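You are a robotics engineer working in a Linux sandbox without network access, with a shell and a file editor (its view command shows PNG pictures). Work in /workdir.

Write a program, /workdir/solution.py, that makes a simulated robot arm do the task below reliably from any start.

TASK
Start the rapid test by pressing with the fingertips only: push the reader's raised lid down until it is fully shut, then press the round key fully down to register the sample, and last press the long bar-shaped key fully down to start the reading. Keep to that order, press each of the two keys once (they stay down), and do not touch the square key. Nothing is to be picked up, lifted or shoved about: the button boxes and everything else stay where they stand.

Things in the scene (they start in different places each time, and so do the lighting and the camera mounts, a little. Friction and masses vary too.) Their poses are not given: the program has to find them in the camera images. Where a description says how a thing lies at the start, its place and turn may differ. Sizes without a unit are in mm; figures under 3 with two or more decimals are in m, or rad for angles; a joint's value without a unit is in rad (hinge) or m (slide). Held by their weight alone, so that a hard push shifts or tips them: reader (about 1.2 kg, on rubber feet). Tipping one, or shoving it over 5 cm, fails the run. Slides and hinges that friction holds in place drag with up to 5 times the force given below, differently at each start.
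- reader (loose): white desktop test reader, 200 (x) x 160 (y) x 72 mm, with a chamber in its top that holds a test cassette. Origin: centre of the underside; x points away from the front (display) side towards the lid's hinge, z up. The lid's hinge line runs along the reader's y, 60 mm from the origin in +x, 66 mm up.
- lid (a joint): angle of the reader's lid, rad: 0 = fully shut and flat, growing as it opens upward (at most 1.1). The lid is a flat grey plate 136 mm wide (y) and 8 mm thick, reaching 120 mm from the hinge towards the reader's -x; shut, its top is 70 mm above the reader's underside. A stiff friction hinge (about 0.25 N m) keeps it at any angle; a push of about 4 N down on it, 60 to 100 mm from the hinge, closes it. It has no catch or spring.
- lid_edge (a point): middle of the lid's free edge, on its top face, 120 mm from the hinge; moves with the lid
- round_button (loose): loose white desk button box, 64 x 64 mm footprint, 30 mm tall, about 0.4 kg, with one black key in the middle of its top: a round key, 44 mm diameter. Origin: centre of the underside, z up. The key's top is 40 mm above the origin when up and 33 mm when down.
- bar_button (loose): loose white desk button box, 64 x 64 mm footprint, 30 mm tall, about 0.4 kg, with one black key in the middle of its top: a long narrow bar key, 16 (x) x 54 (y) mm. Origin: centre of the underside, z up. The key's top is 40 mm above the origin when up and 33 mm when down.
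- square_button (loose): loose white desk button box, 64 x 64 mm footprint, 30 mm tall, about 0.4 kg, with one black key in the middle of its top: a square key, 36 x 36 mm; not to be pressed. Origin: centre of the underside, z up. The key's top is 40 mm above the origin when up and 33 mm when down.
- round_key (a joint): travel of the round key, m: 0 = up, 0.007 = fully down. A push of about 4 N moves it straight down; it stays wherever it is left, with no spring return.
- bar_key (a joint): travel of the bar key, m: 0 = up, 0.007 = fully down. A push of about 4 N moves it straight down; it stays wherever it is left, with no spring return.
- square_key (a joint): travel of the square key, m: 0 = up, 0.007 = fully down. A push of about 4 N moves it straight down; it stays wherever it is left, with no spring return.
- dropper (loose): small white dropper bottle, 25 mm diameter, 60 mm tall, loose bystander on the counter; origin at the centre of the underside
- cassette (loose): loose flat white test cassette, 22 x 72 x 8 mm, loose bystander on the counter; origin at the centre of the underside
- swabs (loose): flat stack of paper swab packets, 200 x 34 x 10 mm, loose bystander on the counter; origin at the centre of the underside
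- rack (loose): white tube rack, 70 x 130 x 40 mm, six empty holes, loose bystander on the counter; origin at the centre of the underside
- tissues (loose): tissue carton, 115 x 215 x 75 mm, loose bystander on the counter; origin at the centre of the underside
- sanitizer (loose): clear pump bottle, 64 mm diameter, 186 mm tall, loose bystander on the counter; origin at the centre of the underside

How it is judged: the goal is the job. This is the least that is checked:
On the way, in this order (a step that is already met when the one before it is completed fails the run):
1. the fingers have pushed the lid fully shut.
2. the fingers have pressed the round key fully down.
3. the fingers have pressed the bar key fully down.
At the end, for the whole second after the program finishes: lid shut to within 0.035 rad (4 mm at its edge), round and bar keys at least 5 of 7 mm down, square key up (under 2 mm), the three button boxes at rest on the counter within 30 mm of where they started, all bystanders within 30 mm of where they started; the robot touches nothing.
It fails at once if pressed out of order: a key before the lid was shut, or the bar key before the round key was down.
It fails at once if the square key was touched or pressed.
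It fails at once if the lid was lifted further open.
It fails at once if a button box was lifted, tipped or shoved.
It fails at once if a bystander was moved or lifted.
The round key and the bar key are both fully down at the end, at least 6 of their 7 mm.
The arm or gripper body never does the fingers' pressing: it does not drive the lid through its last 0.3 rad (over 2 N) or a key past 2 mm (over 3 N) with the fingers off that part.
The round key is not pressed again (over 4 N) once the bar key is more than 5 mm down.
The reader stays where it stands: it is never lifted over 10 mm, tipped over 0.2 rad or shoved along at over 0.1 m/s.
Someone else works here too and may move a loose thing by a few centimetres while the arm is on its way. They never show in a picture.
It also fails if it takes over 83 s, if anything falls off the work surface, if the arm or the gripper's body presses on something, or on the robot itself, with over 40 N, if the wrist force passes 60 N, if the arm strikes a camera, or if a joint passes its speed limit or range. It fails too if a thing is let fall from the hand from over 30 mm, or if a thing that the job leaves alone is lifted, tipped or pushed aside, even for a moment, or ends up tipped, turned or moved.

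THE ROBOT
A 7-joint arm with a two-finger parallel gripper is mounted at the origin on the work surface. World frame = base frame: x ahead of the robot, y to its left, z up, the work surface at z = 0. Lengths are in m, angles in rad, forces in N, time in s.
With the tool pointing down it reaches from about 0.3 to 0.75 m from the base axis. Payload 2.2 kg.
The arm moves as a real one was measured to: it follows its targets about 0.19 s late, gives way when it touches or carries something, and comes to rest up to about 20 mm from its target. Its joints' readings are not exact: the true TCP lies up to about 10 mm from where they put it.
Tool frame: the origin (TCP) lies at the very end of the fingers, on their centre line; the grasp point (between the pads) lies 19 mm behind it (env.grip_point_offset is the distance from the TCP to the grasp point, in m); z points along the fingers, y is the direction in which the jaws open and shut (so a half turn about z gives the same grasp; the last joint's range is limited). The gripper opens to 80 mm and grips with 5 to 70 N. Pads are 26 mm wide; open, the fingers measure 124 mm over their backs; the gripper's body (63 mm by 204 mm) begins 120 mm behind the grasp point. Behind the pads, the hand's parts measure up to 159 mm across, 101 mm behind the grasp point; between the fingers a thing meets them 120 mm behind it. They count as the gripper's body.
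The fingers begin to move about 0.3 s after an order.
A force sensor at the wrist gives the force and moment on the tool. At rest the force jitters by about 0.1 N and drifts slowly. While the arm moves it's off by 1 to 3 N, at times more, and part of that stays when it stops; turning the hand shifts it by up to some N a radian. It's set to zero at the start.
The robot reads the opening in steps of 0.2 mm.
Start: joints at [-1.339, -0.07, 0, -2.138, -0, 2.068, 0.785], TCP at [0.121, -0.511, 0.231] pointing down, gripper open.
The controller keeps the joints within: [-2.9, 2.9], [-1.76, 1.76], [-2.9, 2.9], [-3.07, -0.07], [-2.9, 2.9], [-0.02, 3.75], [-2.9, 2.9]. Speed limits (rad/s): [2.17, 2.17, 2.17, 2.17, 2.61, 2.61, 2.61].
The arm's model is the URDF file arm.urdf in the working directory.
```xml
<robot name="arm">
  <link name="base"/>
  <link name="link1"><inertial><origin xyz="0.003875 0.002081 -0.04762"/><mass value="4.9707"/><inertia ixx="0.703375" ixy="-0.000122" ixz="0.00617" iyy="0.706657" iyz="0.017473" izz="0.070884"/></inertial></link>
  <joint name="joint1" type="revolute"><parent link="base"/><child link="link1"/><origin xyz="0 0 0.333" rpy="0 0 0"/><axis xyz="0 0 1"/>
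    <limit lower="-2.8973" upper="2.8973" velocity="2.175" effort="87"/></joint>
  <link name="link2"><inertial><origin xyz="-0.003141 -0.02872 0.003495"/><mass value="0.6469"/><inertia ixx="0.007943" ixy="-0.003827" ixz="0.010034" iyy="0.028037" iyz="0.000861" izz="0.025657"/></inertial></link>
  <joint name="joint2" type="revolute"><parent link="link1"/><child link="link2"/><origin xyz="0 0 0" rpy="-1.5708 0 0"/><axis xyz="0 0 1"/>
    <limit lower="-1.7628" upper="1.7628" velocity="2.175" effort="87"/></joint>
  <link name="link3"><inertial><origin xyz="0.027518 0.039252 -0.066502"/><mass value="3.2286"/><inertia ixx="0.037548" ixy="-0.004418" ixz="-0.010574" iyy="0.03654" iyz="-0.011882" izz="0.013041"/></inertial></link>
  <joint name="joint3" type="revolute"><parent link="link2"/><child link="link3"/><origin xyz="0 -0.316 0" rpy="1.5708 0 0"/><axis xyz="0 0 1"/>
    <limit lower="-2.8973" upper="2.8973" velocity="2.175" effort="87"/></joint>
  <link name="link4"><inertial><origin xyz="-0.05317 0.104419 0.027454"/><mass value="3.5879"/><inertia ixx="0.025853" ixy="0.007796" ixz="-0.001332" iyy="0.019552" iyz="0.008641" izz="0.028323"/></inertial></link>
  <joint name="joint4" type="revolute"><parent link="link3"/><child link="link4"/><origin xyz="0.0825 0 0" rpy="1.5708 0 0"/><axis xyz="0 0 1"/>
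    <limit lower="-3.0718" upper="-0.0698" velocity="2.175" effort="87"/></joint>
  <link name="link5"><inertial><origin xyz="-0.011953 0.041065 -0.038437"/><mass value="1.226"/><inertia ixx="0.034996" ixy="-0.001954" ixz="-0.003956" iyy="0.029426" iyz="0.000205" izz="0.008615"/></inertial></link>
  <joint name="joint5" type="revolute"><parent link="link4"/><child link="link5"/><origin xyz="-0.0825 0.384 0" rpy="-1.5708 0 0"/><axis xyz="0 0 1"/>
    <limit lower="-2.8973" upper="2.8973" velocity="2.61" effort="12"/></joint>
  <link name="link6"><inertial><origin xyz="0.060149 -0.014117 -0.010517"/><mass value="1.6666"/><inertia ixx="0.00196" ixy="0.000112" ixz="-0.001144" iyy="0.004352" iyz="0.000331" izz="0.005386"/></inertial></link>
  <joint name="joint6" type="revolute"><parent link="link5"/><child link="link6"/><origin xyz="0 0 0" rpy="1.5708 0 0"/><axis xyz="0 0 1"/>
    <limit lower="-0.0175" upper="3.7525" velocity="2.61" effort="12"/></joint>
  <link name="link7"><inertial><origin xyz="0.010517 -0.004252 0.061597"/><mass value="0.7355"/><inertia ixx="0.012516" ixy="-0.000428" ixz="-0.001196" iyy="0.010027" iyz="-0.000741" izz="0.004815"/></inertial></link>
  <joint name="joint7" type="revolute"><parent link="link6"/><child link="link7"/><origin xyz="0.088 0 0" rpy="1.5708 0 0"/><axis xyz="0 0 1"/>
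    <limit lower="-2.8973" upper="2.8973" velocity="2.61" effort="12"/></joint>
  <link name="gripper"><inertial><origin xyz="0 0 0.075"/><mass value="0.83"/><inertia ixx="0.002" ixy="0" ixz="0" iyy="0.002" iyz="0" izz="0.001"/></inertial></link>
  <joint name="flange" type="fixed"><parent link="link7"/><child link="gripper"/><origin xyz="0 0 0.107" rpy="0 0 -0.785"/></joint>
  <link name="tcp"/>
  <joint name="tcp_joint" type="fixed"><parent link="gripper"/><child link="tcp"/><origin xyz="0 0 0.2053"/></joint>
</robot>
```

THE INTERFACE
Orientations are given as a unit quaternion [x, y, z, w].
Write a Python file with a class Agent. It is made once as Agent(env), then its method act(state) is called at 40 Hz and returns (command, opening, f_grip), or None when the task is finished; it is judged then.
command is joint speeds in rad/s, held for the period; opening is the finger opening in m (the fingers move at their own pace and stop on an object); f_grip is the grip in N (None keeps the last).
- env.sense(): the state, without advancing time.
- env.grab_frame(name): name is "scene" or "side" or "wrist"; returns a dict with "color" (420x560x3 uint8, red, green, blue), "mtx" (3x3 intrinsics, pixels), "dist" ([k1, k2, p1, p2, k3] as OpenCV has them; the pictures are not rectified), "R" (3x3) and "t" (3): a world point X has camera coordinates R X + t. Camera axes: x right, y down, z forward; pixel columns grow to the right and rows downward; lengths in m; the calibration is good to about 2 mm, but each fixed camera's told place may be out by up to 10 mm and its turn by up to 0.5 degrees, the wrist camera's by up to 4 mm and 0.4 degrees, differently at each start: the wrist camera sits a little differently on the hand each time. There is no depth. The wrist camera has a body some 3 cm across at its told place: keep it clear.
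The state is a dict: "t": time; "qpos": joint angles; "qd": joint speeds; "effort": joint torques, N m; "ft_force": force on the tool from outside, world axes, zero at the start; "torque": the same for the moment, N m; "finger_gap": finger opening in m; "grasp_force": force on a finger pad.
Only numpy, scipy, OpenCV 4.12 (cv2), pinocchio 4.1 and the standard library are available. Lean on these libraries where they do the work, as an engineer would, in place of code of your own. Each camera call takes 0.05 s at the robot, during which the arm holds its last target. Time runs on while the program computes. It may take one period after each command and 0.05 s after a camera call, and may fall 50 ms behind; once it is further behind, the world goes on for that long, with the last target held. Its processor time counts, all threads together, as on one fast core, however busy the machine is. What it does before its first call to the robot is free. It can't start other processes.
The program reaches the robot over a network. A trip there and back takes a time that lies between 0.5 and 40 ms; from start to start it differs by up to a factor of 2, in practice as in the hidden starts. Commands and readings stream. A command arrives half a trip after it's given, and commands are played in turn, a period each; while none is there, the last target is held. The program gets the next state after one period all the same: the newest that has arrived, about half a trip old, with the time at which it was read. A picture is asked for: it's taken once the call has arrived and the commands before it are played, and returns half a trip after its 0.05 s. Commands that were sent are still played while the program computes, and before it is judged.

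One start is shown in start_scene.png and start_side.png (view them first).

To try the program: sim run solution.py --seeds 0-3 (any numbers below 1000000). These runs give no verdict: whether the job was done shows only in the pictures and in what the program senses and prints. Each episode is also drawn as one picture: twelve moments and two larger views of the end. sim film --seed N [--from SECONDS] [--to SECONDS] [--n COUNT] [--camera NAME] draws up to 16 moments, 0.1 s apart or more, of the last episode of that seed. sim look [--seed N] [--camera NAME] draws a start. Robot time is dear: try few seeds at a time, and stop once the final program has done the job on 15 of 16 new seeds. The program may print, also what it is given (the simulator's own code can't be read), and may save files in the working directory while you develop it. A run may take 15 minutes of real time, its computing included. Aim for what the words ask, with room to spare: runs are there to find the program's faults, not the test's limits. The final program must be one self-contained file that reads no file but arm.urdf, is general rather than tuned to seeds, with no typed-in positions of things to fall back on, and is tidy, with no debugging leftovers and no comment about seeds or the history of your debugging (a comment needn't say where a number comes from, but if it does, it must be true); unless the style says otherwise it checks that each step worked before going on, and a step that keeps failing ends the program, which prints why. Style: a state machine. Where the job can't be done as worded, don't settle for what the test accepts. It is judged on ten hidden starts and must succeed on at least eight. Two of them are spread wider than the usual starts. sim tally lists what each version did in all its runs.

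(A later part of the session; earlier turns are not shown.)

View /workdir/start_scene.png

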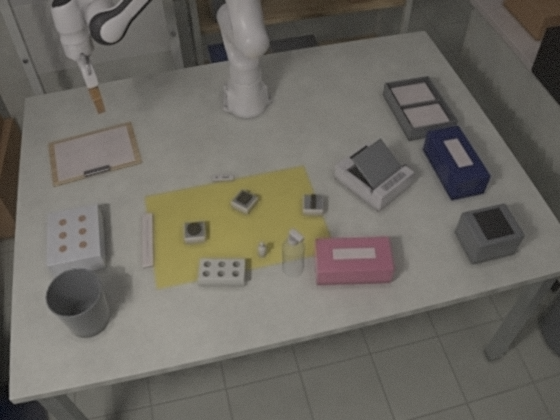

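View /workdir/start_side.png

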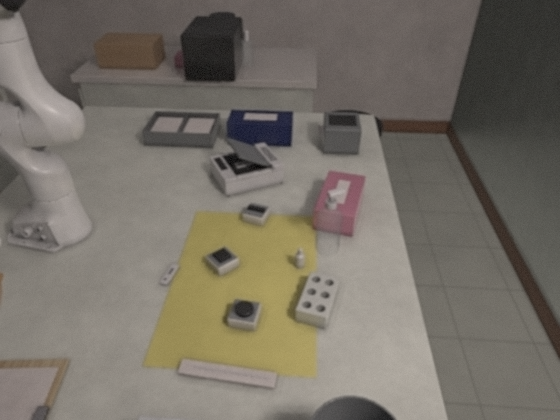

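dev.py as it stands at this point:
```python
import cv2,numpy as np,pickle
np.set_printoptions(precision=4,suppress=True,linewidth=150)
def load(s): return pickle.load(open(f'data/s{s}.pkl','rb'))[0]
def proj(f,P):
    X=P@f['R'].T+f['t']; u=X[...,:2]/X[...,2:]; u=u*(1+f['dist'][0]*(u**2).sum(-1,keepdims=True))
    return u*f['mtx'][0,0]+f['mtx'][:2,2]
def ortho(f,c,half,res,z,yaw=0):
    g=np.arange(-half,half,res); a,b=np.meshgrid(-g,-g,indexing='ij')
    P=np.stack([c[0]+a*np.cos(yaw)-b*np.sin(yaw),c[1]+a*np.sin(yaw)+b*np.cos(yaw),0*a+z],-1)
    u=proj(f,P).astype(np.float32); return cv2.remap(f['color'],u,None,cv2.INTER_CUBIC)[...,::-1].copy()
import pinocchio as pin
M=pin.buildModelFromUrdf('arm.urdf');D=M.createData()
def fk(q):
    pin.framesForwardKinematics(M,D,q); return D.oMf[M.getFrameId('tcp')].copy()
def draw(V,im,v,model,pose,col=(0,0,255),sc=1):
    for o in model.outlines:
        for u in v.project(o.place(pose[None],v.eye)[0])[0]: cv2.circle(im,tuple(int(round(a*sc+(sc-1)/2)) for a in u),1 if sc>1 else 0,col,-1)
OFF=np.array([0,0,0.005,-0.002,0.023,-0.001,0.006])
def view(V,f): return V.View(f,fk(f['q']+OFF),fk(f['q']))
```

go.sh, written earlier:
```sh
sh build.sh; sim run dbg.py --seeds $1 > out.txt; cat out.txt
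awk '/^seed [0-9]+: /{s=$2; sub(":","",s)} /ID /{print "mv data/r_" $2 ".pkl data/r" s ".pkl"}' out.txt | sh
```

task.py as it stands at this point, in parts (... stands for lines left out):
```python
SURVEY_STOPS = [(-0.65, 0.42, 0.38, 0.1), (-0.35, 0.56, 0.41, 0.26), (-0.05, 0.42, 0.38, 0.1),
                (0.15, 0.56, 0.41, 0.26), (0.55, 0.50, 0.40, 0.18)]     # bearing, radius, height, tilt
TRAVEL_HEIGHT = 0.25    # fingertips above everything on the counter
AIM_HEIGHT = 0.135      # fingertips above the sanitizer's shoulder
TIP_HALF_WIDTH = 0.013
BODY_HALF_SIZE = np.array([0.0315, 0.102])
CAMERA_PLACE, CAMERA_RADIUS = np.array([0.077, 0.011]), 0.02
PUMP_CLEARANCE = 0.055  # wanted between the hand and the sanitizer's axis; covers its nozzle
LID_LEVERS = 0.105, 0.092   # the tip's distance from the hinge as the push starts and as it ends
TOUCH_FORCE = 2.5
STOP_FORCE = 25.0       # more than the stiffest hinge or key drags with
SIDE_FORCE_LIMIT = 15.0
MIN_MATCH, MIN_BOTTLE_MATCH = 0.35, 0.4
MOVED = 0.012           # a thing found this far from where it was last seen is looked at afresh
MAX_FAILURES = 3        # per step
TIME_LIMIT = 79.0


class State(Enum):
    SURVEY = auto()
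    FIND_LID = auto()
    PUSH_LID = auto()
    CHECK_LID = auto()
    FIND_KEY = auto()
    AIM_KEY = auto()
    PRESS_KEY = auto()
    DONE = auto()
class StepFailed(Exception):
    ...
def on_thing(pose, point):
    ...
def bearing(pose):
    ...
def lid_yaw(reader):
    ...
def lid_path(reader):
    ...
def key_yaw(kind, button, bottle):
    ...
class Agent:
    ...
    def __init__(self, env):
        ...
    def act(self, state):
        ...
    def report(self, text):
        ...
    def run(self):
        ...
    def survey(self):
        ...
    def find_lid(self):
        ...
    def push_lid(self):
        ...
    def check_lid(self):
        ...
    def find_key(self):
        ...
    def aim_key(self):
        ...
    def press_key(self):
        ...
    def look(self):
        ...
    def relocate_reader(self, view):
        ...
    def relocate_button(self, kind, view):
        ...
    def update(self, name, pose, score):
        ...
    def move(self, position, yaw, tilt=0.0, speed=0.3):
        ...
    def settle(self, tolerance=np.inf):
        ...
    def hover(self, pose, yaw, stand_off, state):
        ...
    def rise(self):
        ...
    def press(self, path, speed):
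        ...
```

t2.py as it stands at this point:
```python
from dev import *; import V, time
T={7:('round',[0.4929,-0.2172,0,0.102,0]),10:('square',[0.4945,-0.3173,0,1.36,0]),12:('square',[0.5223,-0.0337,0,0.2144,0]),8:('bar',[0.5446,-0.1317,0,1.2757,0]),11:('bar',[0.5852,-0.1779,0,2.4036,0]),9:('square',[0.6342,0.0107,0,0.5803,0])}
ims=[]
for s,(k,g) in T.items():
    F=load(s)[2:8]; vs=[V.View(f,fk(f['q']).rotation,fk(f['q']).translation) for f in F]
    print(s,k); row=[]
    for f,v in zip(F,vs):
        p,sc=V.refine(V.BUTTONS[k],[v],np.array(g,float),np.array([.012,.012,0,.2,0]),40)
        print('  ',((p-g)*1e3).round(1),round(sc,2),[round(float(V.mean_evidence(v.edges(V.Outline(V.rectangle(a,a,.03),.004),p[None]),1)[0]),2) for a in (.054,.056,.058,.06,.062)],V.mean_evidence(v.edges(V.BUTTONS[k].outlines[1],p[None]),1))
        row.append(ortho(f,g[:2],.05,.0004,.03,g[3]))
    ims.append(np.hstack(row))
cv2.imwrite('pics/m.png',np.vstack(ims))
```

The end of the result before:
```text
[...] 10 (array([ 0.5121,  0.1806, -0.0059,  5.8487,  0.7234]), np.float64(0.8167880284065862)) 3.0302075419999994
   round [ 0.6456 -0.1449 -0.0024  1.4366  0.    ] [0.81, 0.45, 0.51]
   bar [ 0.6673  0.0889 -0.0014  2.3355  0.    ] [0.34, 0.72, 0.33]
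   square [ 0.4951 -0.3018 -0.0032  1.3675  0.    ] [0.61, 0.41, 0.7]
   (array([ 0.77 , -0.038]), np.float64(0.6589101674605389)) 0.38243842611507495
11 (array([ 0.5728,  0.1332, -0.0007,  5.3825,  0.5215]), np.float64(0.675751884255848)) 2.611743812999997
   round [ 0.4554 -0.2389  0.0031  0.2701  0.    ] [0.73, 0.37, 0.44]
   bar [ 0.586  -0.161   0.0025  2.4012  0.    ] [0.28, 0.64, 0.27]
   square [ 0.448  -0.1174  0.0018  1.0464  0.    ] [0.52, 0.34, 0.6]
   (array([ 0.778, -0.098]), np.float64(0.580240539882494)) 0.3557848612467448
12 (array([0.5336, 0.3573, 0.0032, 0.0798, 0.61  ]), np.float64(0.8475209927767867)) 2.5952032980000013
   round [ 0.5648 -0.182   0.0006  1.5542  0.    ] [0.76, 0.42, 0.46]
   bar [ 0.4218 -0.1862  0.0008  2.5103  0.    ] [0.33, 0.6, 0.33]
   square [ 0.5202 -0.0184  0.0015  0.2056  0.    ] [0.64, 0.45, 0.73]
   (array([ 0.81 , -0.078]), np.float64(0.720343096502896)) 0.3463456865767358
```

```bash
cd /workdir; sed -i 's/= 0.35, 0.4$/= 0.35, 0.47/' task.py; sh go.sh 3-4; cat > pl.py <<'E'
from dev import *; import sys
fr,L,_=pickle.load(open(f'data/r{sys.argv[1]}.pkl','rb'))
keep=np.convolve(L[:,13]==0,np.ones(90),'same')>0
for l in L[keep][::int(sys.argv[2])]: print('%.2f'%l[0],(l[6:9]*1e3).round(1),((l[1:4]-l[6:9])*1e3).round(1),l[9:12].round(1),int(l[13]),(l[14:17]*1e3).round(0))
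E
python3 pl.py 3 5
```

```text
seed 3: ran (48.08 s, 3.71 s of it while the program computed)
  peaks (forces smoothed over 0.04 s; joint_speed as a share of its limit): {'wrist_N': 29.46, 'joint_speed': 0.54}; upsets: ['reader was moved 25 mm at 13.4 s']
  printed:
      9.9 s  found reader at [0.477 0.309] (match 0.80), round at [ 0.586 -0.125] (match 0.80), bar at [ 0.458 -0.069] (match 0.67), square at [ 0.527 -0.326] (match 0.77)
     14.4 s  reader seen 26.4 mm from its last place (match 0.89)
     16.0 s  reader seen 0.6 mm from its last place (match 0.67)
     21.0 s  lid pushed from 0.53 rad, stopped +1.0 mm from shut
     22.9 s  lid seen at 0.04 rad (match 0.81)
     26.0 s  round seen 0.8 mm from its last place (match 0.79)
     27.4 s  round seen 0.4 mm from its last place (match 0.78)
     33.3 s  round key (match 0.73) gave 8.5 mm, stopped [ 2.  -0.7 -3.8] mm from where expected
     37.1 s  bar seen 1.9 mm from its last place (match 0.66)
     38.6 s  bar seen 1.9 mm from its last place (match 0.67)
     44.8 s  bar key (match 0.81) gave 8.9 mm, stopped [ 5.3 -0.9 -6.7] mm from where expected
     46.8 s  done: lid shut, round key and bar key pressed
    ID 27999
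seed 4: ran (46.73 s, 2.99 s of it while the program computed)
  peaks (forces smoothed over 0.04 s; joint_speed as a share of its limit): {'wrist_N': 29.31, 'joint_speed': 0.46}
  printed:
      9.9 s  found reader at [0.533 0.216] (match 0.81), round at [ 0.493 -0.083] (match 0.77), bar at [ 0.607 -0.28 ] (match 0.72), square at [ 0.642 -0.152] (match 0.70)
     13.8 s  reader seen 1.5 mm from its last place (match 0.91)
     15.3 s  reader seen 1.0 mm from its last place (match 0.74)
     20.4 s  lid pushed from 0.68 rad, stopped +6.1 mm from shut
     22.2 s  lid seen at 0.00 rad (match 0.84)
     24.7 s  round seen 1.3 mm from its last place (match 0.78)
     25.9 s  round seen 0.8 mm from its last place (match 0.74)
     31.4 s  round key (match 0.64) gave 8.4 mm, stopped [ 7.7 -1.9  1.7] mm from where expected
     34.5 s  bar seen 1.3 mm from its last place (match 0.74)
     36.4 s  bar seen 0.7 mm from its last place (match 0.77)
     43.4 s  bar key (match 0.75) gave 9.2 mm, stopped [ 1.4 -1.   0.8] mm from where expected
     45.4 s  done: lid shut, round key and bar key pressed
    ID 23821
seed 3 drawn, picture: /workdir/pics/film_15_3.png
seed 4 drawn, picture: /workdir/pics/film_15_4.png
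2 run
17.12 [451.1 333.1 145.8] [-2.4 -1.5  0.4] [-1.7 -0.1 -0.3] 1 [ 3. -3. -2.]
17.25 [450.4 332.6 144.9] [-1.6 -1.   1.2] [-1.9 -0.1 -0.4] 1 [ 4. -4. -1.]
17.38 [449.8 332.2 144.4] [-1.1 -0.5 -0.8] [-1.6 -0.1 -0.1] 1 [ 5. -5. -1.]
17.50 [449.2 331.6 143.5] [-0.5  0.1 -4.4] [-2.   0.  -0.2] 1 [ 6. -6. -0.]
17.62 [447.4 330.3 141.6] [ 1.4  1.3 -6.8] [-2.3 -0.  -0.2] 1 [  9. -10.  -0.]
17.75 [445.2 328.6 139. ] [ 3.5  3.  -8.6] [-1.5 -0.3 -0. ] 1 [ 12. -14.   0.]
17.88 [444.6 328.1 136.2] [  4.2   3.5 -10.1] [-2.4  0.4 -0.1] 1 [ 11. -12.  -0.]
18.00 [444.9 328.5 132.5] [  3.8   3.1 -10.8] [-1.5 -0.1  0.3] 1 [ 7. -7. -0.]
18.12 [445.7 329.2 127.5] [  3.    2.5 -10.2] [-2.4 -0.5  0. ] 1 [ 4. -3. -0.]
18.25 [447.1 330.1 122.7] [ 0.8  1.5 -9.8] [-1.3 -0.4  5.1] 0 [ 1.  0. -0.]
18.38 [449.3 330.9 121.9] [ -1.6   0.7 -13.3] [-2.1 -0.4  4.5] 0 [-2.  6.  1.]
18.50 [450.3 331.4 120.7] [ -3.    0.1 -16.5] [-1.6 -1.   7. ] 0 [-5.  9.  1.]
18.62 [451.1 331.8 119.8] [ -4.1  -0.2 -20. ] [-1.9 -1.2  9. ] 0 [-7. 12.  2.]
18.75 [451.9 332.1 119. ] [ -5.1  -0.6 -23.6] [-2.2 -1.4 10.4] 0 [-9. 15.  2.]
18.88 [452.7 332.5 118. ] [ -6.1  -0.9 -26.9] [-2.2 -1.2 11.5] 0 [-11.  18.   2.]
19.00 [452.8 332.8 115.5] [ -6.8  -1.3 -28.9] [-2.4 -1.4 12.1] 0 [-13.  20.   2.]
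19.12 [451.8 333.  111.5] [ -6.7  -1.5 -29.2] [-2.8 -1.4 11.9] 0 [-12.  19.   0.]
19.25 [449.7 332.9 106.8] [ -5.5  -1.5 -28.8] [-3.5 -1.8 12.7] 0 [-11.  17.  -1.]
19.38 [447.5 332.8 101.8] [ -3.8  -1.4 -28.2] [-4.2 -1.7 12. ] 0 [-9. 14. -2.]
19.50 [445.5 332.7  96.7] [ -2.2  -1.3 -27.5] [-4.  -1.7 11.1] 0 [-8. 12. -2.]
19.62 [443.9 332.5  91.7] [ -0.7  -1.2 -26.9] [-4.7 -0.8 11.6] 0 [-6. 11. -3.]
19.75 [442.7 332.5  86.7] [  0.8  -1.1 -26.3] [-4.9 -1.1 11.5] 0 [-5.  9. -3.]
19.88 [441.8 332.4  81.8] [  2.1  -1.  -25.8] [-5.1 -0.4 11.1] 0 [-4.  8. -3.]
20.00 [441.2 332.4  77.1] [  3.4  -0.9 -25.4] [-6.1 -0.3 11.4] 0 [-3.  6. -4.]
20.12 [440.9 332.4  72.6] [  4.5  -0.9 -25.3] [-6.2 -1.1 10.8] 0 [-2.  5. -4.]
20.25 [441.  332.6  70.5] [  4.4  -1.1 -27.6] [-9.5 -3.4 17.9] 0 [-2.  5. -4.]
20.38 [440.9 332.5  70.4] [  4.5  -1.  -31.9] [-8.9 -2.5 18.8] 0 [-2.  5. -4.]
20.50 [440.9 332.5  70.3] [  4.5  -1.  -36.1] [-9.2 -2.8 21. ] 0 [-2.  5. -4.]
20.62 [440.9 332.5  70. ] [  4.5  -1.  -40.2] [-9.9 -3.5 23.6] 0 [-3.  6. -4.]
20.75 [441.  332.5  69.9] [  4.5  -1.  -40.9] [-11.   -4.2  27. ] 0 [-3.  7. -4.]
20.88 [440.9 332.5  69.8] [  4.5  -1.  -40.9] [-10.9  -4.2  27.7] 0 [-3.  7. -4.]
21.00 [440.9 332.5  69.8] [  4.5  -1.  -40. ] [-11.   -4.2  27.7] 0 [-3.  7. -4.]
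21.12 [441.  332.5  69.8] [  4.5  -1.1 -32. ] [-11.   -4.3  27.6] 0 [-4.  7. -4.]
21.25 [441.1 332.6  70.1] [  4.4  -1.1 -18.5] [-11.   -4.3  23.7] 0 [-4.  7. -4.]
21.38 [441.2 332.7  70.6] [ 4.2 -1.2 -3.4] [-10.5  -4.   16.7] 0 [-4.  8. -4.]
21.50 [441.4 332.8  71.3] [ 4.  -1.3  9.6] [-6.8 -1.9  7.5] 0 [-5.  9. -4.]
21.62 [442.6 333.   72.3] [ 2.8 -1.5 16.7] [-2.4  0.  -0.4] 0 [-6. 11. -3.]
21.75 [446.7 334.1  75.6] [-1.3 -2.6 18.4] [-2.2  0.3 -0. ] 1 [-10.  17.  -1.]
21.88 [448.8 334.7  80.3] [-3.4 -3.3 36. ] [-1.2  0.2 -0.6] 1 [-11.  19.   1.]
22.00 [448.9 334.6  90.8] [-3.5 -3.1 59.9] [-1.8  0.7 -2.8] 1 [-7. 13.  1.]
22.12 [449.6 335.1 114.7] [-4.2 -3.6 74.4] [-1.3 -1.4 -2.5] 1 [-4.  9.  1.]
22.25 [450.7 335.8 151.5] [-5.3 -4.3 72. ] [-3.3  1.  -0.2] 1 [-4.  9.  1.]
22.38 [450.8 335.8 193.3] [-5.4 -4.4 52.5] [-2.6  2.1  0.2] 1 [-6. 12.  2.]
22.50 [449.9 335.1 228.9] [-4.5 -3.6 21.1] [-2.9 -0.   2.4] 1 [-10.  18.   2.]
22.62 [449.2 334.4 248.8] [-3.7 -2.9  1.2] [-1.8 -0.   1.8] 1 [-14.  22.   2.]
22.75 [447.7 333.2 251.7] [-2.3 -1.8 -1.7] [-1.2  0.3 -0.1] 1 [-11.  19.   2.]
29.62 [ 586.5 -126.4   62.7] [-0.5  0.1 -4.5] [-1.5  0.2 -0.6] 1 [-0.  0.  1.]
29.75 [ 585.4 -126.1   60.2] [ 0.6 -0.2 -4.6] [-1.   0.3 -0.4] 1 [-1. -4.  0.]
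29.88 [ 584.3 -126.    57.7] [ 1.7 -0.4 -4.5] [-1.3  0.1  0. ] 1 [-2. -8.  0.]
30.00 [ 584.2 -125.9   55.2] [ 1.8 -0.4 -4.5] [-1.6  0.1  0.1] 1 [-2. -8. -0.]
30.12 [ 585.1 -126.2   52.7] [ 0.9 -0.1 -4.5] [-1.2  0.1  0.3] 1 [-1. -6. -0.]
30.25 [ 586.1 -126.4   50. ] [-0.1  0.1 -4.3] [-1.9  0.3  0.2] 1 [-1. -4. -0.]
30.38 [ 586.9 -126.7   47.3] [-0.8  0.4 -4.1] [-1.5  0.   0.1] 1 [ 0. -2. -0.]
30.50 [ 587.4 -126.9   44.7] [-1.4  0.5 -4. ] [-1.7  0.2 -0.8] 1 [ 1. -0. -0.]
30.62 [ 587.6 -126.9   42.2] [-1.6  0.6 -4. ] [-1.4 -0.2  0.3] 1 [ 1.  0. -0.]
30.75 [ 587.8 -126.9   41.4] [-1.8  0.6 -5.7] [-2.9  0.6  4.9] 0 [ 1.  1. -0.]
30.88 [ 587.8 -127.    41.3] [-1.8  0.6 -8.2] [-3.1  0.7  4.8] 0 [ 1.  0. -0.]
31.00 [ 587.8 -127.    41.3] [ -1.8   0.7 -10.7] [-3.1  0.7  5. ] 0 [ 1.  0. -0.]
31.12 [ 587.8 -127.    41.2] [ -1.8   0.7 -13.1] [-3.9  0.9  6.6] 0 [ 1.  1. -0.]
31.25 [ 587.8 -127.    41.1] [ -1.8   0.7 -15.4] [-4.4  1.   8.3] 0 [ 1.  1. -0.]
31.38 [ 587.8 -127.    41. ] [ -1.8   0.7 -17.8] [-4.6  1.1  9.9] 0 [ 1.  2. -0.]
31.50 [ 587.8 -127.    40.9] [ -1.8   0.7 -20.2] [-5.2  1.3 11.5] 0 [ 1.  2. -0.]
31.62 [ 587.8 -127.    40.7] [ -1.8   0.7 -22.5] [-5.2  1.3 11.8] 0 [1. 2. 0.]
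31.75 [ 587.9 -127.    39.8] [ -1.8   0.7 -24.1] [-4.9  0.8 11.8] 0 [ 1.  4. -0.]
31.88 [ 587.8 -127.    37.8] [ -1.8   0.7 -24.6] [-5.1  1.4 11.4] 0 [ 2.  4. -0.]
32.00 [ 587.8 -127.    35.1] [ -1.8   0.7 -24.5] [-5.2  1.1 11.7] 0 [ 2.  4. -0.]
32.12 [ 587.9 -127.    33.5] [ -1.9   0.7 -25.3] [-7.5  1.4 16.8] 0 [ 2.  5. -0.]
32.25 [ 588.  -127.    33.5] [ -2.    0.7 -27.8] [-6.7  1.6 16.4] 0 [ 2.  5. -0.]
32.38 [ 588.  -127.    33.4] [ -2.    0.7 -30.3] [-7.1  1.4 17.2] 0 [ 2.  5. -0.]
32.50 [ 588.  -127.1   33.4] [ -2.    0.8 -32.7] [-7.3  1.6 18.7] 0 [ 2.  5. -0.]
32.62 [ 588.  -127.    33.2] [ -2.    0.7 -35.1] [-7.8  1.6 20.4] 0 [ 2.  6. -0.]
32.75 [ 588.  -127.1   33.1] [ -2.    0.7 -37.5] [-8.4  2.1 22.1] 0 [ 2.  6. -0.]
32.88 [ 588. -127.   33.] [ -2.    0.7 -39.9] [-8.9  2.1 23.6] 0 [ 2.  6. -0.]
33.00 [ 588.  -127.1   32.9] [ -2.    0.7 -41.8] [-9.4  2.  25.1] 0 [ 3.  7. -0.]
33.12 [ 588.  -127.    32.8] [ -2.    0.7 -41.7] [-9.8  2.4 26.2] 0 [ 3.  7. -0.]
33.25 [ 588.  -127.    32.8] [ -2.    0.7 -41.7] [-9.7  2.4 26.3] 0 [ 3.  7. -0.]
33.38 [ 588.  -127.    32.9] [ -2.    0.7 -38.5] [-9.8  2.4 26.3] 0 [ 3.  7. -0.]
33.50 [ 588.  -127.1   32.9] [ -2.    0.8 -27.6] [-9.7  2.1 26.4] 0 [ 3.  7. -0.]
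33.62 [ 588.2 -127.1   33.2] [ -2.2   0.8 -12.8] [-7.3  1.7 19.5] 0 [ 3.  8. -0.]
33.75 [ 588.5 -127.1   33.8] [-2.5  0.8  2. ] [-5.4  1.2 11.1] 0 [ 3.  9. -0.]
33.88 [ 588.8 -127.2   34.5] [-2.8  0.9 13.5] [-4.   1.1  3.2] 0 [ 3. 10. -0.]
34.00 [ 590.1 -127.5   35.8] [-4.1  1.2 17. ] [-1.2  0.  -0.1] 0 [ 4. 12. -0.]
34.12 [ 593.3 -128.2   40.1] [-7.3  1.9 22.1] [-1.1 -0.6  0.2] 1 [ 5. 20. -0.]
34.25 [ 594.  -128.2   46.1] [-7.9  1.9 40.5] [-1.4  0.4 -1.2] 1 [ 5. 21. -0.]
34.38 [ 593.6 -127.7   59.7] [-7.5  1.4 61. ] [-2.5 -0.4 -2. ] 1 [ 3. 16. -0.]
34.50 [ 594.4 -127.3   86.1] [-8.4  1.  73.1] [-1.8  1.3 -1. ] 1 [ 0. 13. -0.]
34.62 [ 595.5 -126.7  123.6] [-9.5  0.4 73. ] [-1.3  0.7 -0.4] 1 [-2. 14. -2.]
34.75 [ 595.4 -125.7  165.7] [-9.4 -0.6 61.7] [-1.8  0.  -0.6] 1 [-4. 17. -3.]
34.88 [ 594.3 -124.7  205.1] [-8.2 -1.6 41.4] [-1.   0.8  1.1] 1 [-5. 20. -5.]
35.00 [ 593.  -123.8  234.9] [-7.3 -2.5 15.1] [-1.4  1.2  0.8] 1 [-6. 24. -4.]
35.12 [ 592.4 -123.4  250.1] [-10.8  -2.3  -0.1] [-1.6  0.4  1.7] 1 [-6. 27. 32.]
41.38 [458.  -67.5  66. ] [ 2.7 -0.8 -8.9] [-2.3 -1.5  0.1] 1 [ 2.  1. -0.]
41.50 [457.8 -67.5  64. ] [ 2.8 -0.9 -9.4] [-2.6 -1.1 -0.1] 1 [ 2.  3. -0.]
41.62 [458.2 -67.6  60.4] [ 2.4 -0.7 -8.3] [-2.4 -1.7  0.3] 1 [ 2.  3. -0.]
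41.75 [458.4 -67.8  55.6] [ 2.3 -0.5 -6. ] [-2.4 -1.9 -0.1] 1 [2. 2. 1.]
41.88 [458.2 -68.1  50.7] [ 2.5 -0.2 -3.7] [-2.6 -2.2 -0.1] 1 [1. 1. 1.]
42.00 [458.1 -68.1  46.7] [ 2.5 -0.2 -2.2] [-2.7 -1.3 -0. ] 1 [ 1. -0.  1.]
42.12 [458.1 -68.2  43.9] [ 2.5 -0.1 -1.8] [-2.3 -0.8  0.2] 1 [ 1. -1.  2.]
42.25 [458.5 -68.2  42. ] [ 2.2 -0.1 -2.4] [-2.5 -1.3 -0.1] 1 [ 1. -1.  1.]
42.38 [459.  -68.3  40.7] [ 1.6 -0.  -3.7] [-4.4 -1.   3.7] 0 [ 1. -1.  2.]
42.50 [459.2 -68.2  40.8] [ 1.4 -0.1 -6.2] [-4.5 -1.1  3.5] 0 [ 0. -0.  2.]
42.62 [459.2 -68.3  40.6] [ 1.5 -0.  -8.5] [-4.8 -0.9  5. ] 0 [ 0. -0.  2.]
42.75 [459.3 -68.3  40.4] [  1.4  -0.  -10.8] [-5.4 -1.   6.8] 0 [ 0. -0.  2.]
42.88 [459.3 -68.3  40.2] [  1.3  -0.  -13.1] [-5.7 -0.8  7.7] 0 [ 0. -0.  2.]
43.00 [459.4 -68.3  39.1] [  1.3  -0.  -14.5] [-6.3 -0.9  7.6] 0 [ 0. -0.  2.]
43.12 [459.3 -68.3  36.8] [  1.3  -0.  -14.7] [-5.7 -0.8  7.9] 0 [ 0. -1.  2.]
43.25 [459.3 -68.3  34.1] [  1.3   0.  -14.5] [-5.7 -1.   7.8] 0 [ 0. -1.  2.]
43.38 [459.6 -68.4  32.8] [  1.    0.1 -15.7] [-7.7 -0.8 13.4] 0 [ 0. -0.  2.]
43.50 [460.3 -68.4  32.9] [  0.3   0.1 -18.3] [-7.  -0.9 12. ] 0 [0. 2. 2.]
43.62 [460.9 -68.5  32.8] [ -0.2   0.2 -20.7] [-7.2 -0.7 14. ] 0 [1. 4. 2.]
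43.75 [461.5 -68.6  32.6] [ -0.8   0.3 -23.1] [-8.  -0.5 15.9] 0 [1. 6. 2.]
43.88 [462.1 -68.7  32.5] [ -1.4   0.4 -25.4] [-8.6 -0.5 17.3] 0 [1. 8. 2.]
44.00 [462.6 -68.8  32.4] [ -2.    0.5 -27.8] [-8.9 -0.6 19.3] 0 [1. 9. 2.]
44.12 [463.3 -68.8  32.3] [ -2.6   0.5 -30.2] [-9.2 -0.4 20.7] 0 [ 2. 11.  2.]
44.25 [463.9 -68.9  32.1] [ -3.3   0.6 -32.6] [-10.   -0.2  22.5] 0 [ 2. 13.  2.]
44.38 [464.6 -69.   32. ] [ -3.9   0.7 -35. ] [-10.   -0.5  24.4] 0 [ 2. 15.  2.]
44.50 [465.2 -69.1  31.9] [ -4.6   0.8 -35.8] [-10.6  -0.1  25.7] 0 [ 2. 18.  2.]
44.62 [465.7 -69.1  31.9] [ -5.1   0.8 -35.8] [-10.5   0.1  26.1] 0 [ 3. 19.  2.]
44.75 [465.9 -69.2  31.9] [ -5.3   0.9 -35.5] [-10.7  -0.2  26.2] 0 [ 3. 20.  2.]
44.88 [465.9 -69.2  31.9] [ -5.3   0.9 -28.2] [-10.7  -0.1  26.1] 0 [ 3. 20.  2.]
45.00 [466.  -69.3  32. ] [ -5.4   0.9 -14.4] [-10.8  -0.   24.9] 0 [ 3. 20.  2.]
45.12 [466.5 -69.3  32.6] [-5.8  1.   0.8] [-7.8 -0.6 14.8] 0 [ 3. 21.  2.]
45.25 [466.9 -69.4  33.5] [-6.3  1.  12.9] [-4.8 -1.1  5.3] 0 [ 3. 23.  2.]
45.38 [467.3 -69.5  35.1] [-6.7  1.2 16.8] [-2.1 -1.1 -0.6] 0 [ 3. 21.  2.]
45.50 [469.1 -69.8  39.3] [-8.4  1.5 22. ] [-2.9 -1.   0.6] 1 [ 3. 20.  2.]
45.62 [469.1 -69.8  45.3] [-8.4  1.5 40.5] [-2.5 -1.3 -0.5] 1 [ 3. 16.  2.]
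45.75 [468.2 -69.9  58.8] [-7.6  1.6 61.3] [-2.6 -2.4 -0.6] 1 [2. 8. 2.]
45.88 [469.1 -70.2  84.8] [-8.4  1.9 74. ] [-3.1 -2.2 -0.3] 1 [2. 2. 3.]
46.00 [470.4 -70.7 121.9] [-9.7  2.4 74.4] [-2.3 -0.4  0.8] 1 [3. 2. 3.]
46.12 [470.6 -70.9 164.1] [-9.9  2.6 63.2] [-3.4 -0.3 -1.2] 1 [4. 5. 3.]
46.25 [469.4 -70.7 203.8] [-8.8  2.4 42.7] [-3.2 -0.6  1.4] 1 [ 5. 11.  4.]
46.38 [467.9 -70.3 234.1] [-7.3  2.  15.9] [-2.3 -0.5  2.3] 1 [ 6. 17.  5.]
46.50 [467.1 -70.  249.7] [-6.5  1.7  0.3] [-2.6 -1.2  1.3] 1 [ 6. 22.  5.]
```

View /workdir/pics/film_15_3.png

```bash
cd /workdir; python3 pl.py 4 6 | awk '$1>26 && $1<33'; cat > ov.py <<'E'
from dev import *; import sys,V
fr,L,P=pickle.load(open(f'data/r{sys.argv[1]}.pkl','rb')); ims=[]
for f in fr[5:]:
    im=f['color'][...,::-1].copy(); v=view(V,f)
    for k,p in P.items(): draw(V,im,v,V.READER if k=='reader' else V.BUTTONS[k],p,(0,255,0))
    cv2.putText(im,'%.1f'%f['t_'],(5,410),0,.6,(0,0,255),2); ims.append(im)
while len(ims)%3: ims.append(ims[0]*0)
cv2.imwrite('pics/m.png',np.vstack([np.hstack(ims[i:i+3]) for i in range(0,len(ims),3)]))
E
python3 ov.py 4
```

View /workdir/pics/m.png

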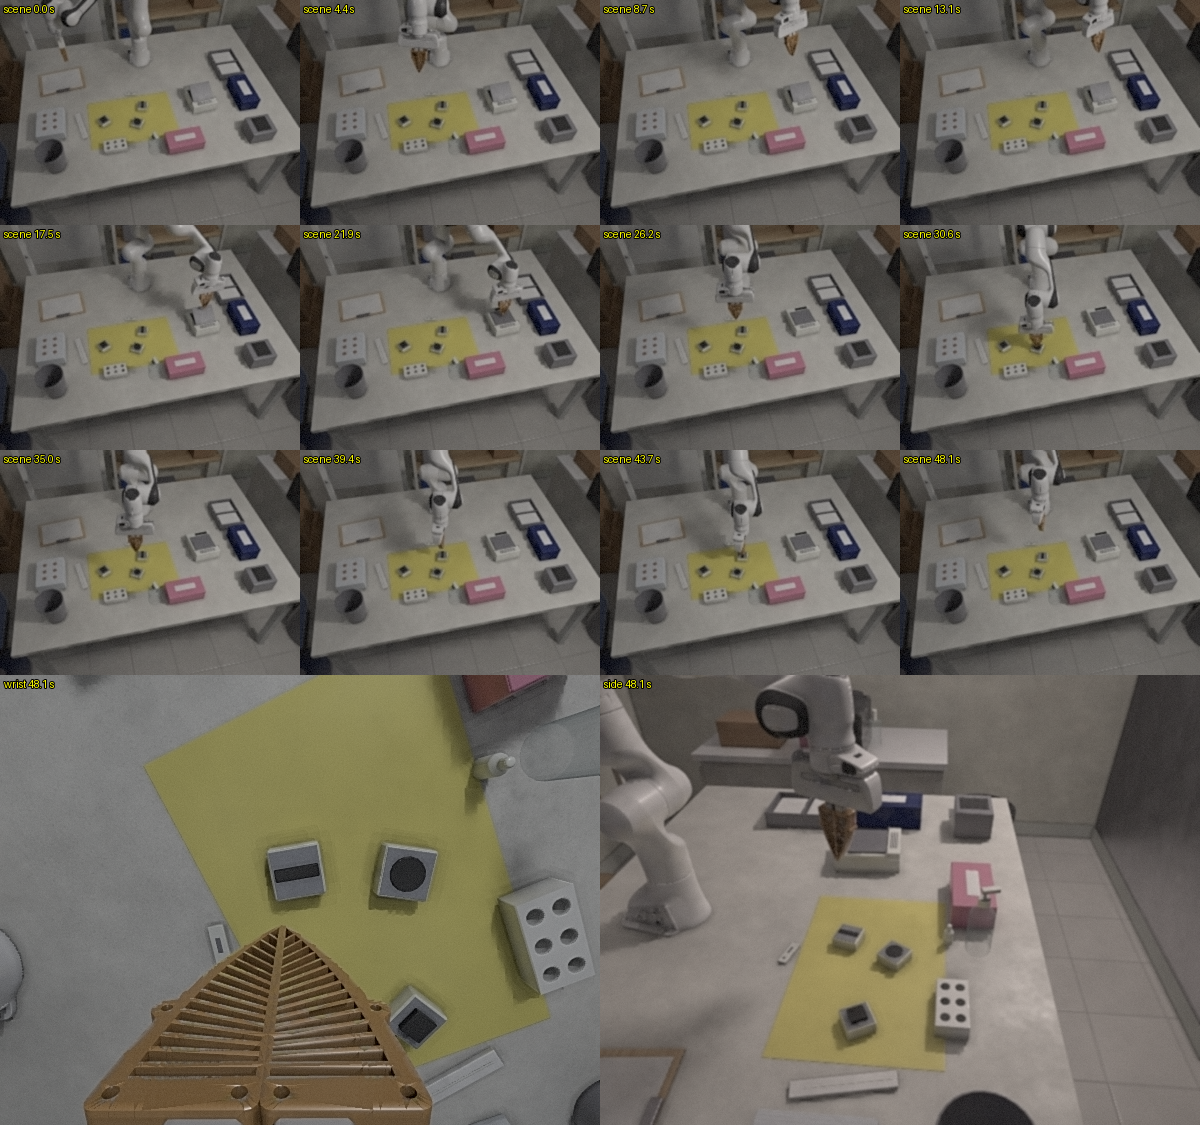

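```text
27.80 [494.8 -83.5  60. ] [-2.6  0.3 -2.2] [ 3.6 -1.4  0.1] 1 [ 0.  3. -0.]
27.95 [494.8 -83.5  59.8] [-2.6  0.3 -5. ] [ 3.8 -1.5  0.4] 1 [-0.  3. -0.]
28.10 [493.8 -83.5  58.1] [-1.6  0.2 -6.3] [ 3.9 -1.1  0.3] 1 [-0. -0.  0.]
28.25 [492.7 -83.4  54.9] [-0.5  0.1 -6.2] [ 3.8 -1.5  0.2] 1 [-1. -5.  0.]
28.40 [492.5 -83.4  50.8] [-0.3  0.2 -5.1] [ 4.1 -1.7  0.6] 1 [-1. -5.  0.]
28.55 [492.2 -83.4  46.6] [-0.   0.2 -3.9] [ 3.8 -1.3  0.2] 1 [-0. -3. -0.]
28.70 [492.  -83.5  43. ] [ 0.2  0.2 -3.3] [ 3.6 -1.7  0.4] 1 [ 0. -2. -0.]
28.85 [492.1 -83.5  40.9] [ 0.1  0.3 -4.1] [ 1.6 -1.3  5.2] 0 [ 1. -1. -0.]
29.00 [492.3 -83.6  40.9] [-0.   0.3 -7.2] [ 2.1 -1.3  5.1] 0 [ 1. -0. -0.]
29.15 [492.3 -83.6  40.7] [ -0.1   0.3 -10. ] [ 1.3 -0.7  7.4] 0 [1. 1. 0.]
29.30 [492.7 -83.6  40.7] [ -0.5   0.4 -12.9] [ 1.4 -1.7  8.4] 0 [ 1.  3. -0.]
29.45 [493.2 -83.7  40.5] [ -1.    0.5 -15.8] [ 1.1 -0.9 10.5] 0 [ 2.  6. -0.]
29.60 [493.7 -83.8  40.4] [ -1.4   0.6 -18.6] [ 0.5 -0.9 11.8] 0 [2. 9. 0.]
29.75 [493.9 -83.9  39.9] [ -1.7   0.6 -21.2] [ 0.6 -1.2 12. ] 0 [ 3. 11.  0.]
29.90 [493.9 -83.8  37.9] [ -1.7   0.6 -22.2] [ 0.8 -1.1 12.7] 0 [ 3. 12. -0.]
30.05 [493.9 -83.9  34.9] [ -1.7   0.6 -22.2] [ 0.9 -0.9 12.3] 0 [ 3. 12. -0.]
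30.20 [494.3 -83.9  33.1] [ -2.1   0.7 -23.3] [-0.2 -0.6 16.6] 0 [ 4. 13. -0.]
30.35 [495.  -84.1  33.1] [ -2.7   0.9 -26.3] [-0.3 -0.3 16.5] 0 [ 4. 16. -0.]
30.50 [495.6 -84.2  33. ] [ -3.4   1.  -29.2] [-0.7 -0.3 18.3] 0 [ 5. 18. -0.]
30.65 [496.4 -84.4  32.8] [ -4.2   1.1 -32.1] [-1.  -0.2 20.4] 0 [ 5. 21. -0.]
30.80 [497.2 -84.5  32.8] [ -5.    1.3 -35. ] [-1.3 -0.3 22.6] 0 [ 6. 23. -0.]
30.95 [498.  -84.7  32.6] [ -5.8   1.5 -37.9] [-1.5 -0.  23.9] 0 [ 6. 26. -0.]
31.10 [499.  -84.9  32.5] [ -6.7   1.6 -39.8] [-1.9 -0.1 25.7] 0 [ 7. 29. -0.]
31.25 [499.7 -85.1  32.4] [ -7.5   1.8 -39.7] [-2.2 -0.4 26.7] 0 [ 7. 32. -0.]
31.40 [499.9 -85.1  32.5] [ -7.7   1.9 -38.8] [-2.4 -0.3 26.3] 0 [ 7. 32. -0.]
31.55 [499.9 -85.1  32.5] [ -7.7   1.9 -27.9] [-2.5 -0.3 26.4] 0 [ 7. 32. -0.]
31.70 [500.1 -85.1  32.8] [ -7.9   1.9 -10.2] [-0.7 -0.6 20.3] 0 [ 7. 33. -0.]
31.85 [500.4 -85.2  33.5] [-8.2  2.   7.1] [ 1.4 -1.   9.7] 0 [ 8. 34. -0.]
32.00 [499.8 -85.1  34.6] [-7.5  1.9 17. ] [ 4.4 -1.9  0.6] 0 [ 7. 32.  0.]
32.15 [497.5 -84.6  37.7] [-5.3  1.4 20.9] [ 3.7 -0.9 -1. ] 1 [ 5. 24.  0.]
32.30 [496.3 -84.1  44.8] [-4.1  0.8 41.5] [ 4.6 -1.7 -1.2] 1 [ 3. 17. -0.]
32.45 [496.  -83.5  62.8] [-3.8  0.2 65.2] [ 3.5 -0.8 -3. ] 1 [ 0.  9. -0.]
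32.60 [497.8 -82.7  98.4] [-5.6 -0.5 76.1] [ 1.7 -2.8  0.3] 1 [-4.  5. -1.]
32.75 [499.1 -81.8 146.4] [-6.9 -1.4 69.8] [ 5.1 -0.4  1.6] 1 [-7.  7. -2.]
32.90 [498.5 -80.8 195.1] [-6.3 -2.5 48.8] [ 2.  -2.5 -0. ] 1 [-9. 13. -5.]
```

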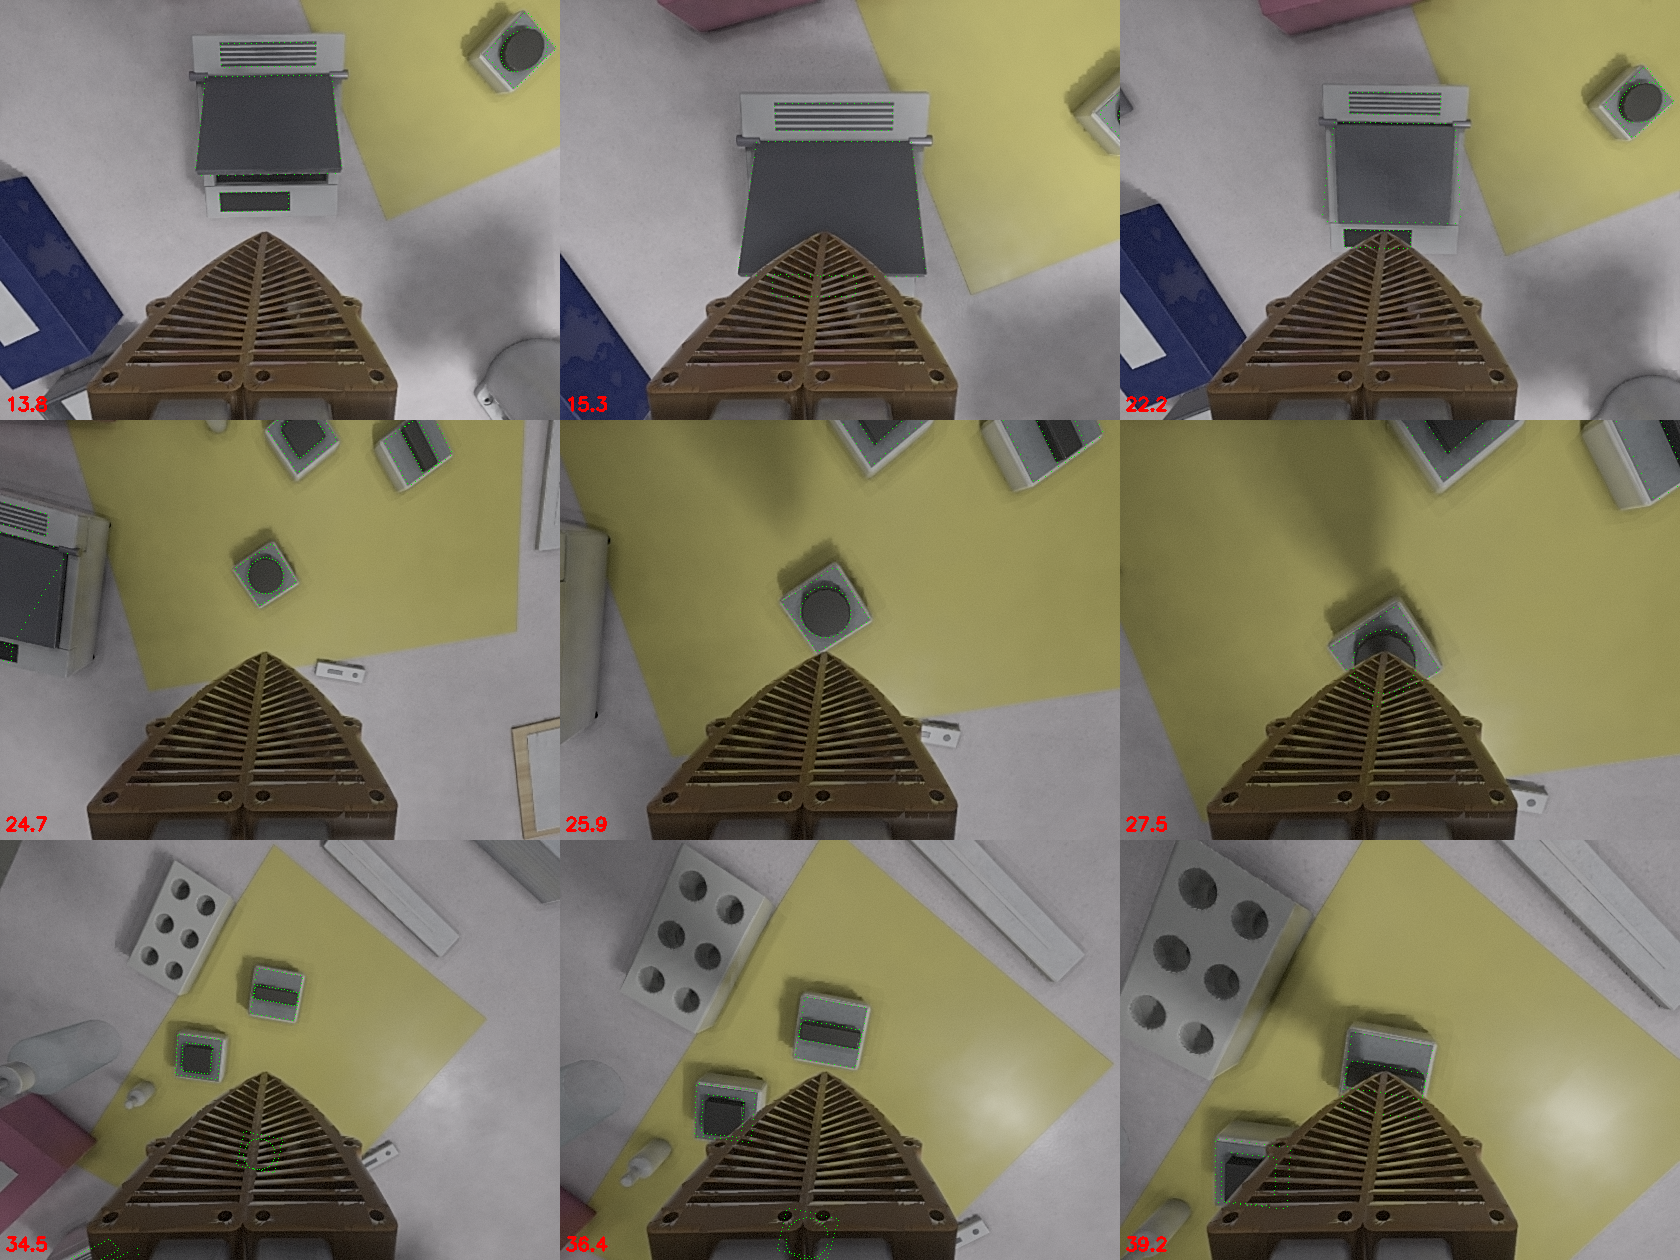

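```bash
cd /workdir; cat > t4.py <<'E'
from dev import *; import V
fr,L,P=pickle.load(open('data/r4.pkl','rb'))
for s in (3,4):
  fr,L,P=pickle.load(open(f'data/r{s}.pkl','rb'))
  for f in fr[8:]:
    p,sc=V.refine(V.BUTTONS['round'],[view(V,f)],P['round'],np.array([.012,.012,0,.1,0]),30); print(s,f['t_'],(p-P['round']).round(4),sc)
  ks=np.where((L[1:,13]==0)&(L[:-1,13]==1))[0]
  for k in ks:
    q=L[k,17:24]; jf=pin.computeFrameJacobian(M,D,q,M.getFrameId('gripper'),pin.LOCAL_WORLD_ALIGNED).copy(); jt=pin.computeFrameJacobian(M,D,q,M.getFrameId('tcp'),pin.LOCAL_WORLD_ALIGNED)[:3].copy()
    for kx in (400,550,750):
        C=jt@np.linalg.inv(jf.T@np.diag([kx]*3+[15]*3)@jf+np.diag([40,30,50,25,35,25,10]))@jt.T; K=np.linalg.inv(C)
        print(L[k,6:9],kx,K[:,2].round(0),np.diag(K).round(0),(C[:,2]/C[2,2]).round(2))
# stiffness from torque readings at rest
from scipy.optimize import least_squares
log=pickle.load(open('data/s1.pkl','rb'))[1]
t=np.array([l[0]['t'] for l in log]); rest=[i for i in range(6,len(t)-1) if t[i+1]-t[i]>.04]+[len(t)-1]
def res(x):
    o=[]
    for i in rest:
        st,qt=log[i]; q=st['qpos']; j=pin.computeFrameJacobian(M,D,q,M.getFrameId('gripper'),pin.LOCAL_WORLD_ALIGNED).copy()
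        o.append((j.T@np.diag([x[0]]*3+[x[1]]*3)@j+x[2]*np.diag([40,30,50,25,35,25,10]))@(qt-q)-(st['effort']-pin.computeGeneralizedGravity(M,D,q)))
    o=np.array(o); return (o-o.mean(0)).ravel()
o=least_squares(res,[500,15,1]); print(o.x,np.std(o.fun))
E
python3 t4.py
```

```text
3 26.0 [-0.0005  0.0001  0.     -0.0056  0.    ] 0.7951679388682047
3 27.3583 [-0.     -0.      0.     -0.0006  0.    ] 0.7761726460905156
3 29.075 [ 0.0004  0.      0.     -0.0062  0.    ] 0.7311366399129231
3 37.125 [0.0001 0.0004 0.     0.0062 0.    ] 0.6853651152716742
3 38.5667 [0.0015 0.0003 0.     0.004  0.    ] 0.6449519952138265
3 40.675 [0.0014 0.0011 0.     0.0094 0.    ] 0.6160596741570367
[0.4463 0.3296 0.1242] 400 [-130.  -89.  579.] [384. 369. 579.] [0.33 0.23 1.  ]
[0.4463 0.3296 0.1242] 550 [-138.  -94.  731.] [446. 442. 731.] [0.31 0.22 1.  ]
[0.4463 0.3296 0.1242] 750 [-150.  -99.  933.] [521. 527. 933.] [0.3 0.2 1. ]
[ 0.5876 -0.1269  0.0417] 400 [-154.   34.  583.] [376. 352. 583.] [ 0.41 -0.09  1.  ]
[ 0.5876 -0.1269  0.0417] 550 [-160.   36.  734.] [425. 438. 734.] [ 0.38 -0.08  1.  ]
[ 0.5876 -0.1269  0.0417] 750 [-168.   38.  935.] [484. 541. 935.] [ 0.35 -0.08  1.  ]
[ 0.4589 -0.0683  0.0408] 400 [-230.   43.  736.] [400. 437. 736.] [ 0.57 -0.1   1.  ]
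[ 0.4589 -0.0683  0.0408] 550 [-239.   46.  888.] [453. 542. 888.] [ 0.53 -0.09  1.  ]
[ 0.4589 -0.0683  0.0408] 750 [-251.   50. 1090.] [ 517.  673. 1090.] [ 0.49 -0.09  1.  ]
4 24.7167 [-0.0003  0.0002  0.      0.0042  0.    ] 0.7726398944854737
4 25.9417 [ 0.     -0.      0.     -0.0005  0.    ] 0.7444623455168708
4 27.525 [ 0.0004 -0.0004  0.      0.0172  0.    ] 0.6364558445658661
4 34.525 [ 0.     -0.0102  0.      0.0425  0.    ] 0.0
4 36.4417 [ 0.     -0.0102  0.      0.0425  0.    ] 0.0
4 39.1667 [ 0.     -0.0102  0.      0.0425  0.    ] 0.0
[0.5234 0.2164 0.1378] 400 [-134.  -53.  565.] [382. 359. 565.] [0.35 0.14 1.  ]
[0.5234 0.2164 0.1378] 550 [-142.  -56.  717.] [435. 436. 717.] [0.33 0.13 1.  ]
[0.5234 0.2164 0.1378] 750 [-153.  -58.  920.] [498. 527. 920.] [0.31 0.12 1.  ]
[ 0.492  -0.0835  0.0411] 400 [-204.   32.  682.] [391. 407. 682.] [ 0.52 -0.08  1.  ]
[ 0.492  -0.0835  0.0411] 550 [-213.   32.  834.] [443. 507. 834.] [ 0.48 -0.07  1.  ]
[ 0.492  -0.0835  0.0411] 750 [-224.   33. 1036.] [ 507.  630. 1036.] [ 0.44 -0.07  1.  ]
[ 0.602  -0.2794  0.0424] 400 [-122.   59.  546.] [367. 335. 546.] [ 0.32 -0.16  1.  ]
[ 0.602  -0.2794  0.0424] 550 [-125.   61.  697.] [416. 407. 697.] [ 0.3  -0.14  1.  ]
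[ 0.602  -0.2794  0.0424] 750 [-128.   64.  898.] [476. 491. 898.] [ 0.27 -0.13  1.  ]
[420.3703  14.4443   0.9919] 0.0374192006399137
```

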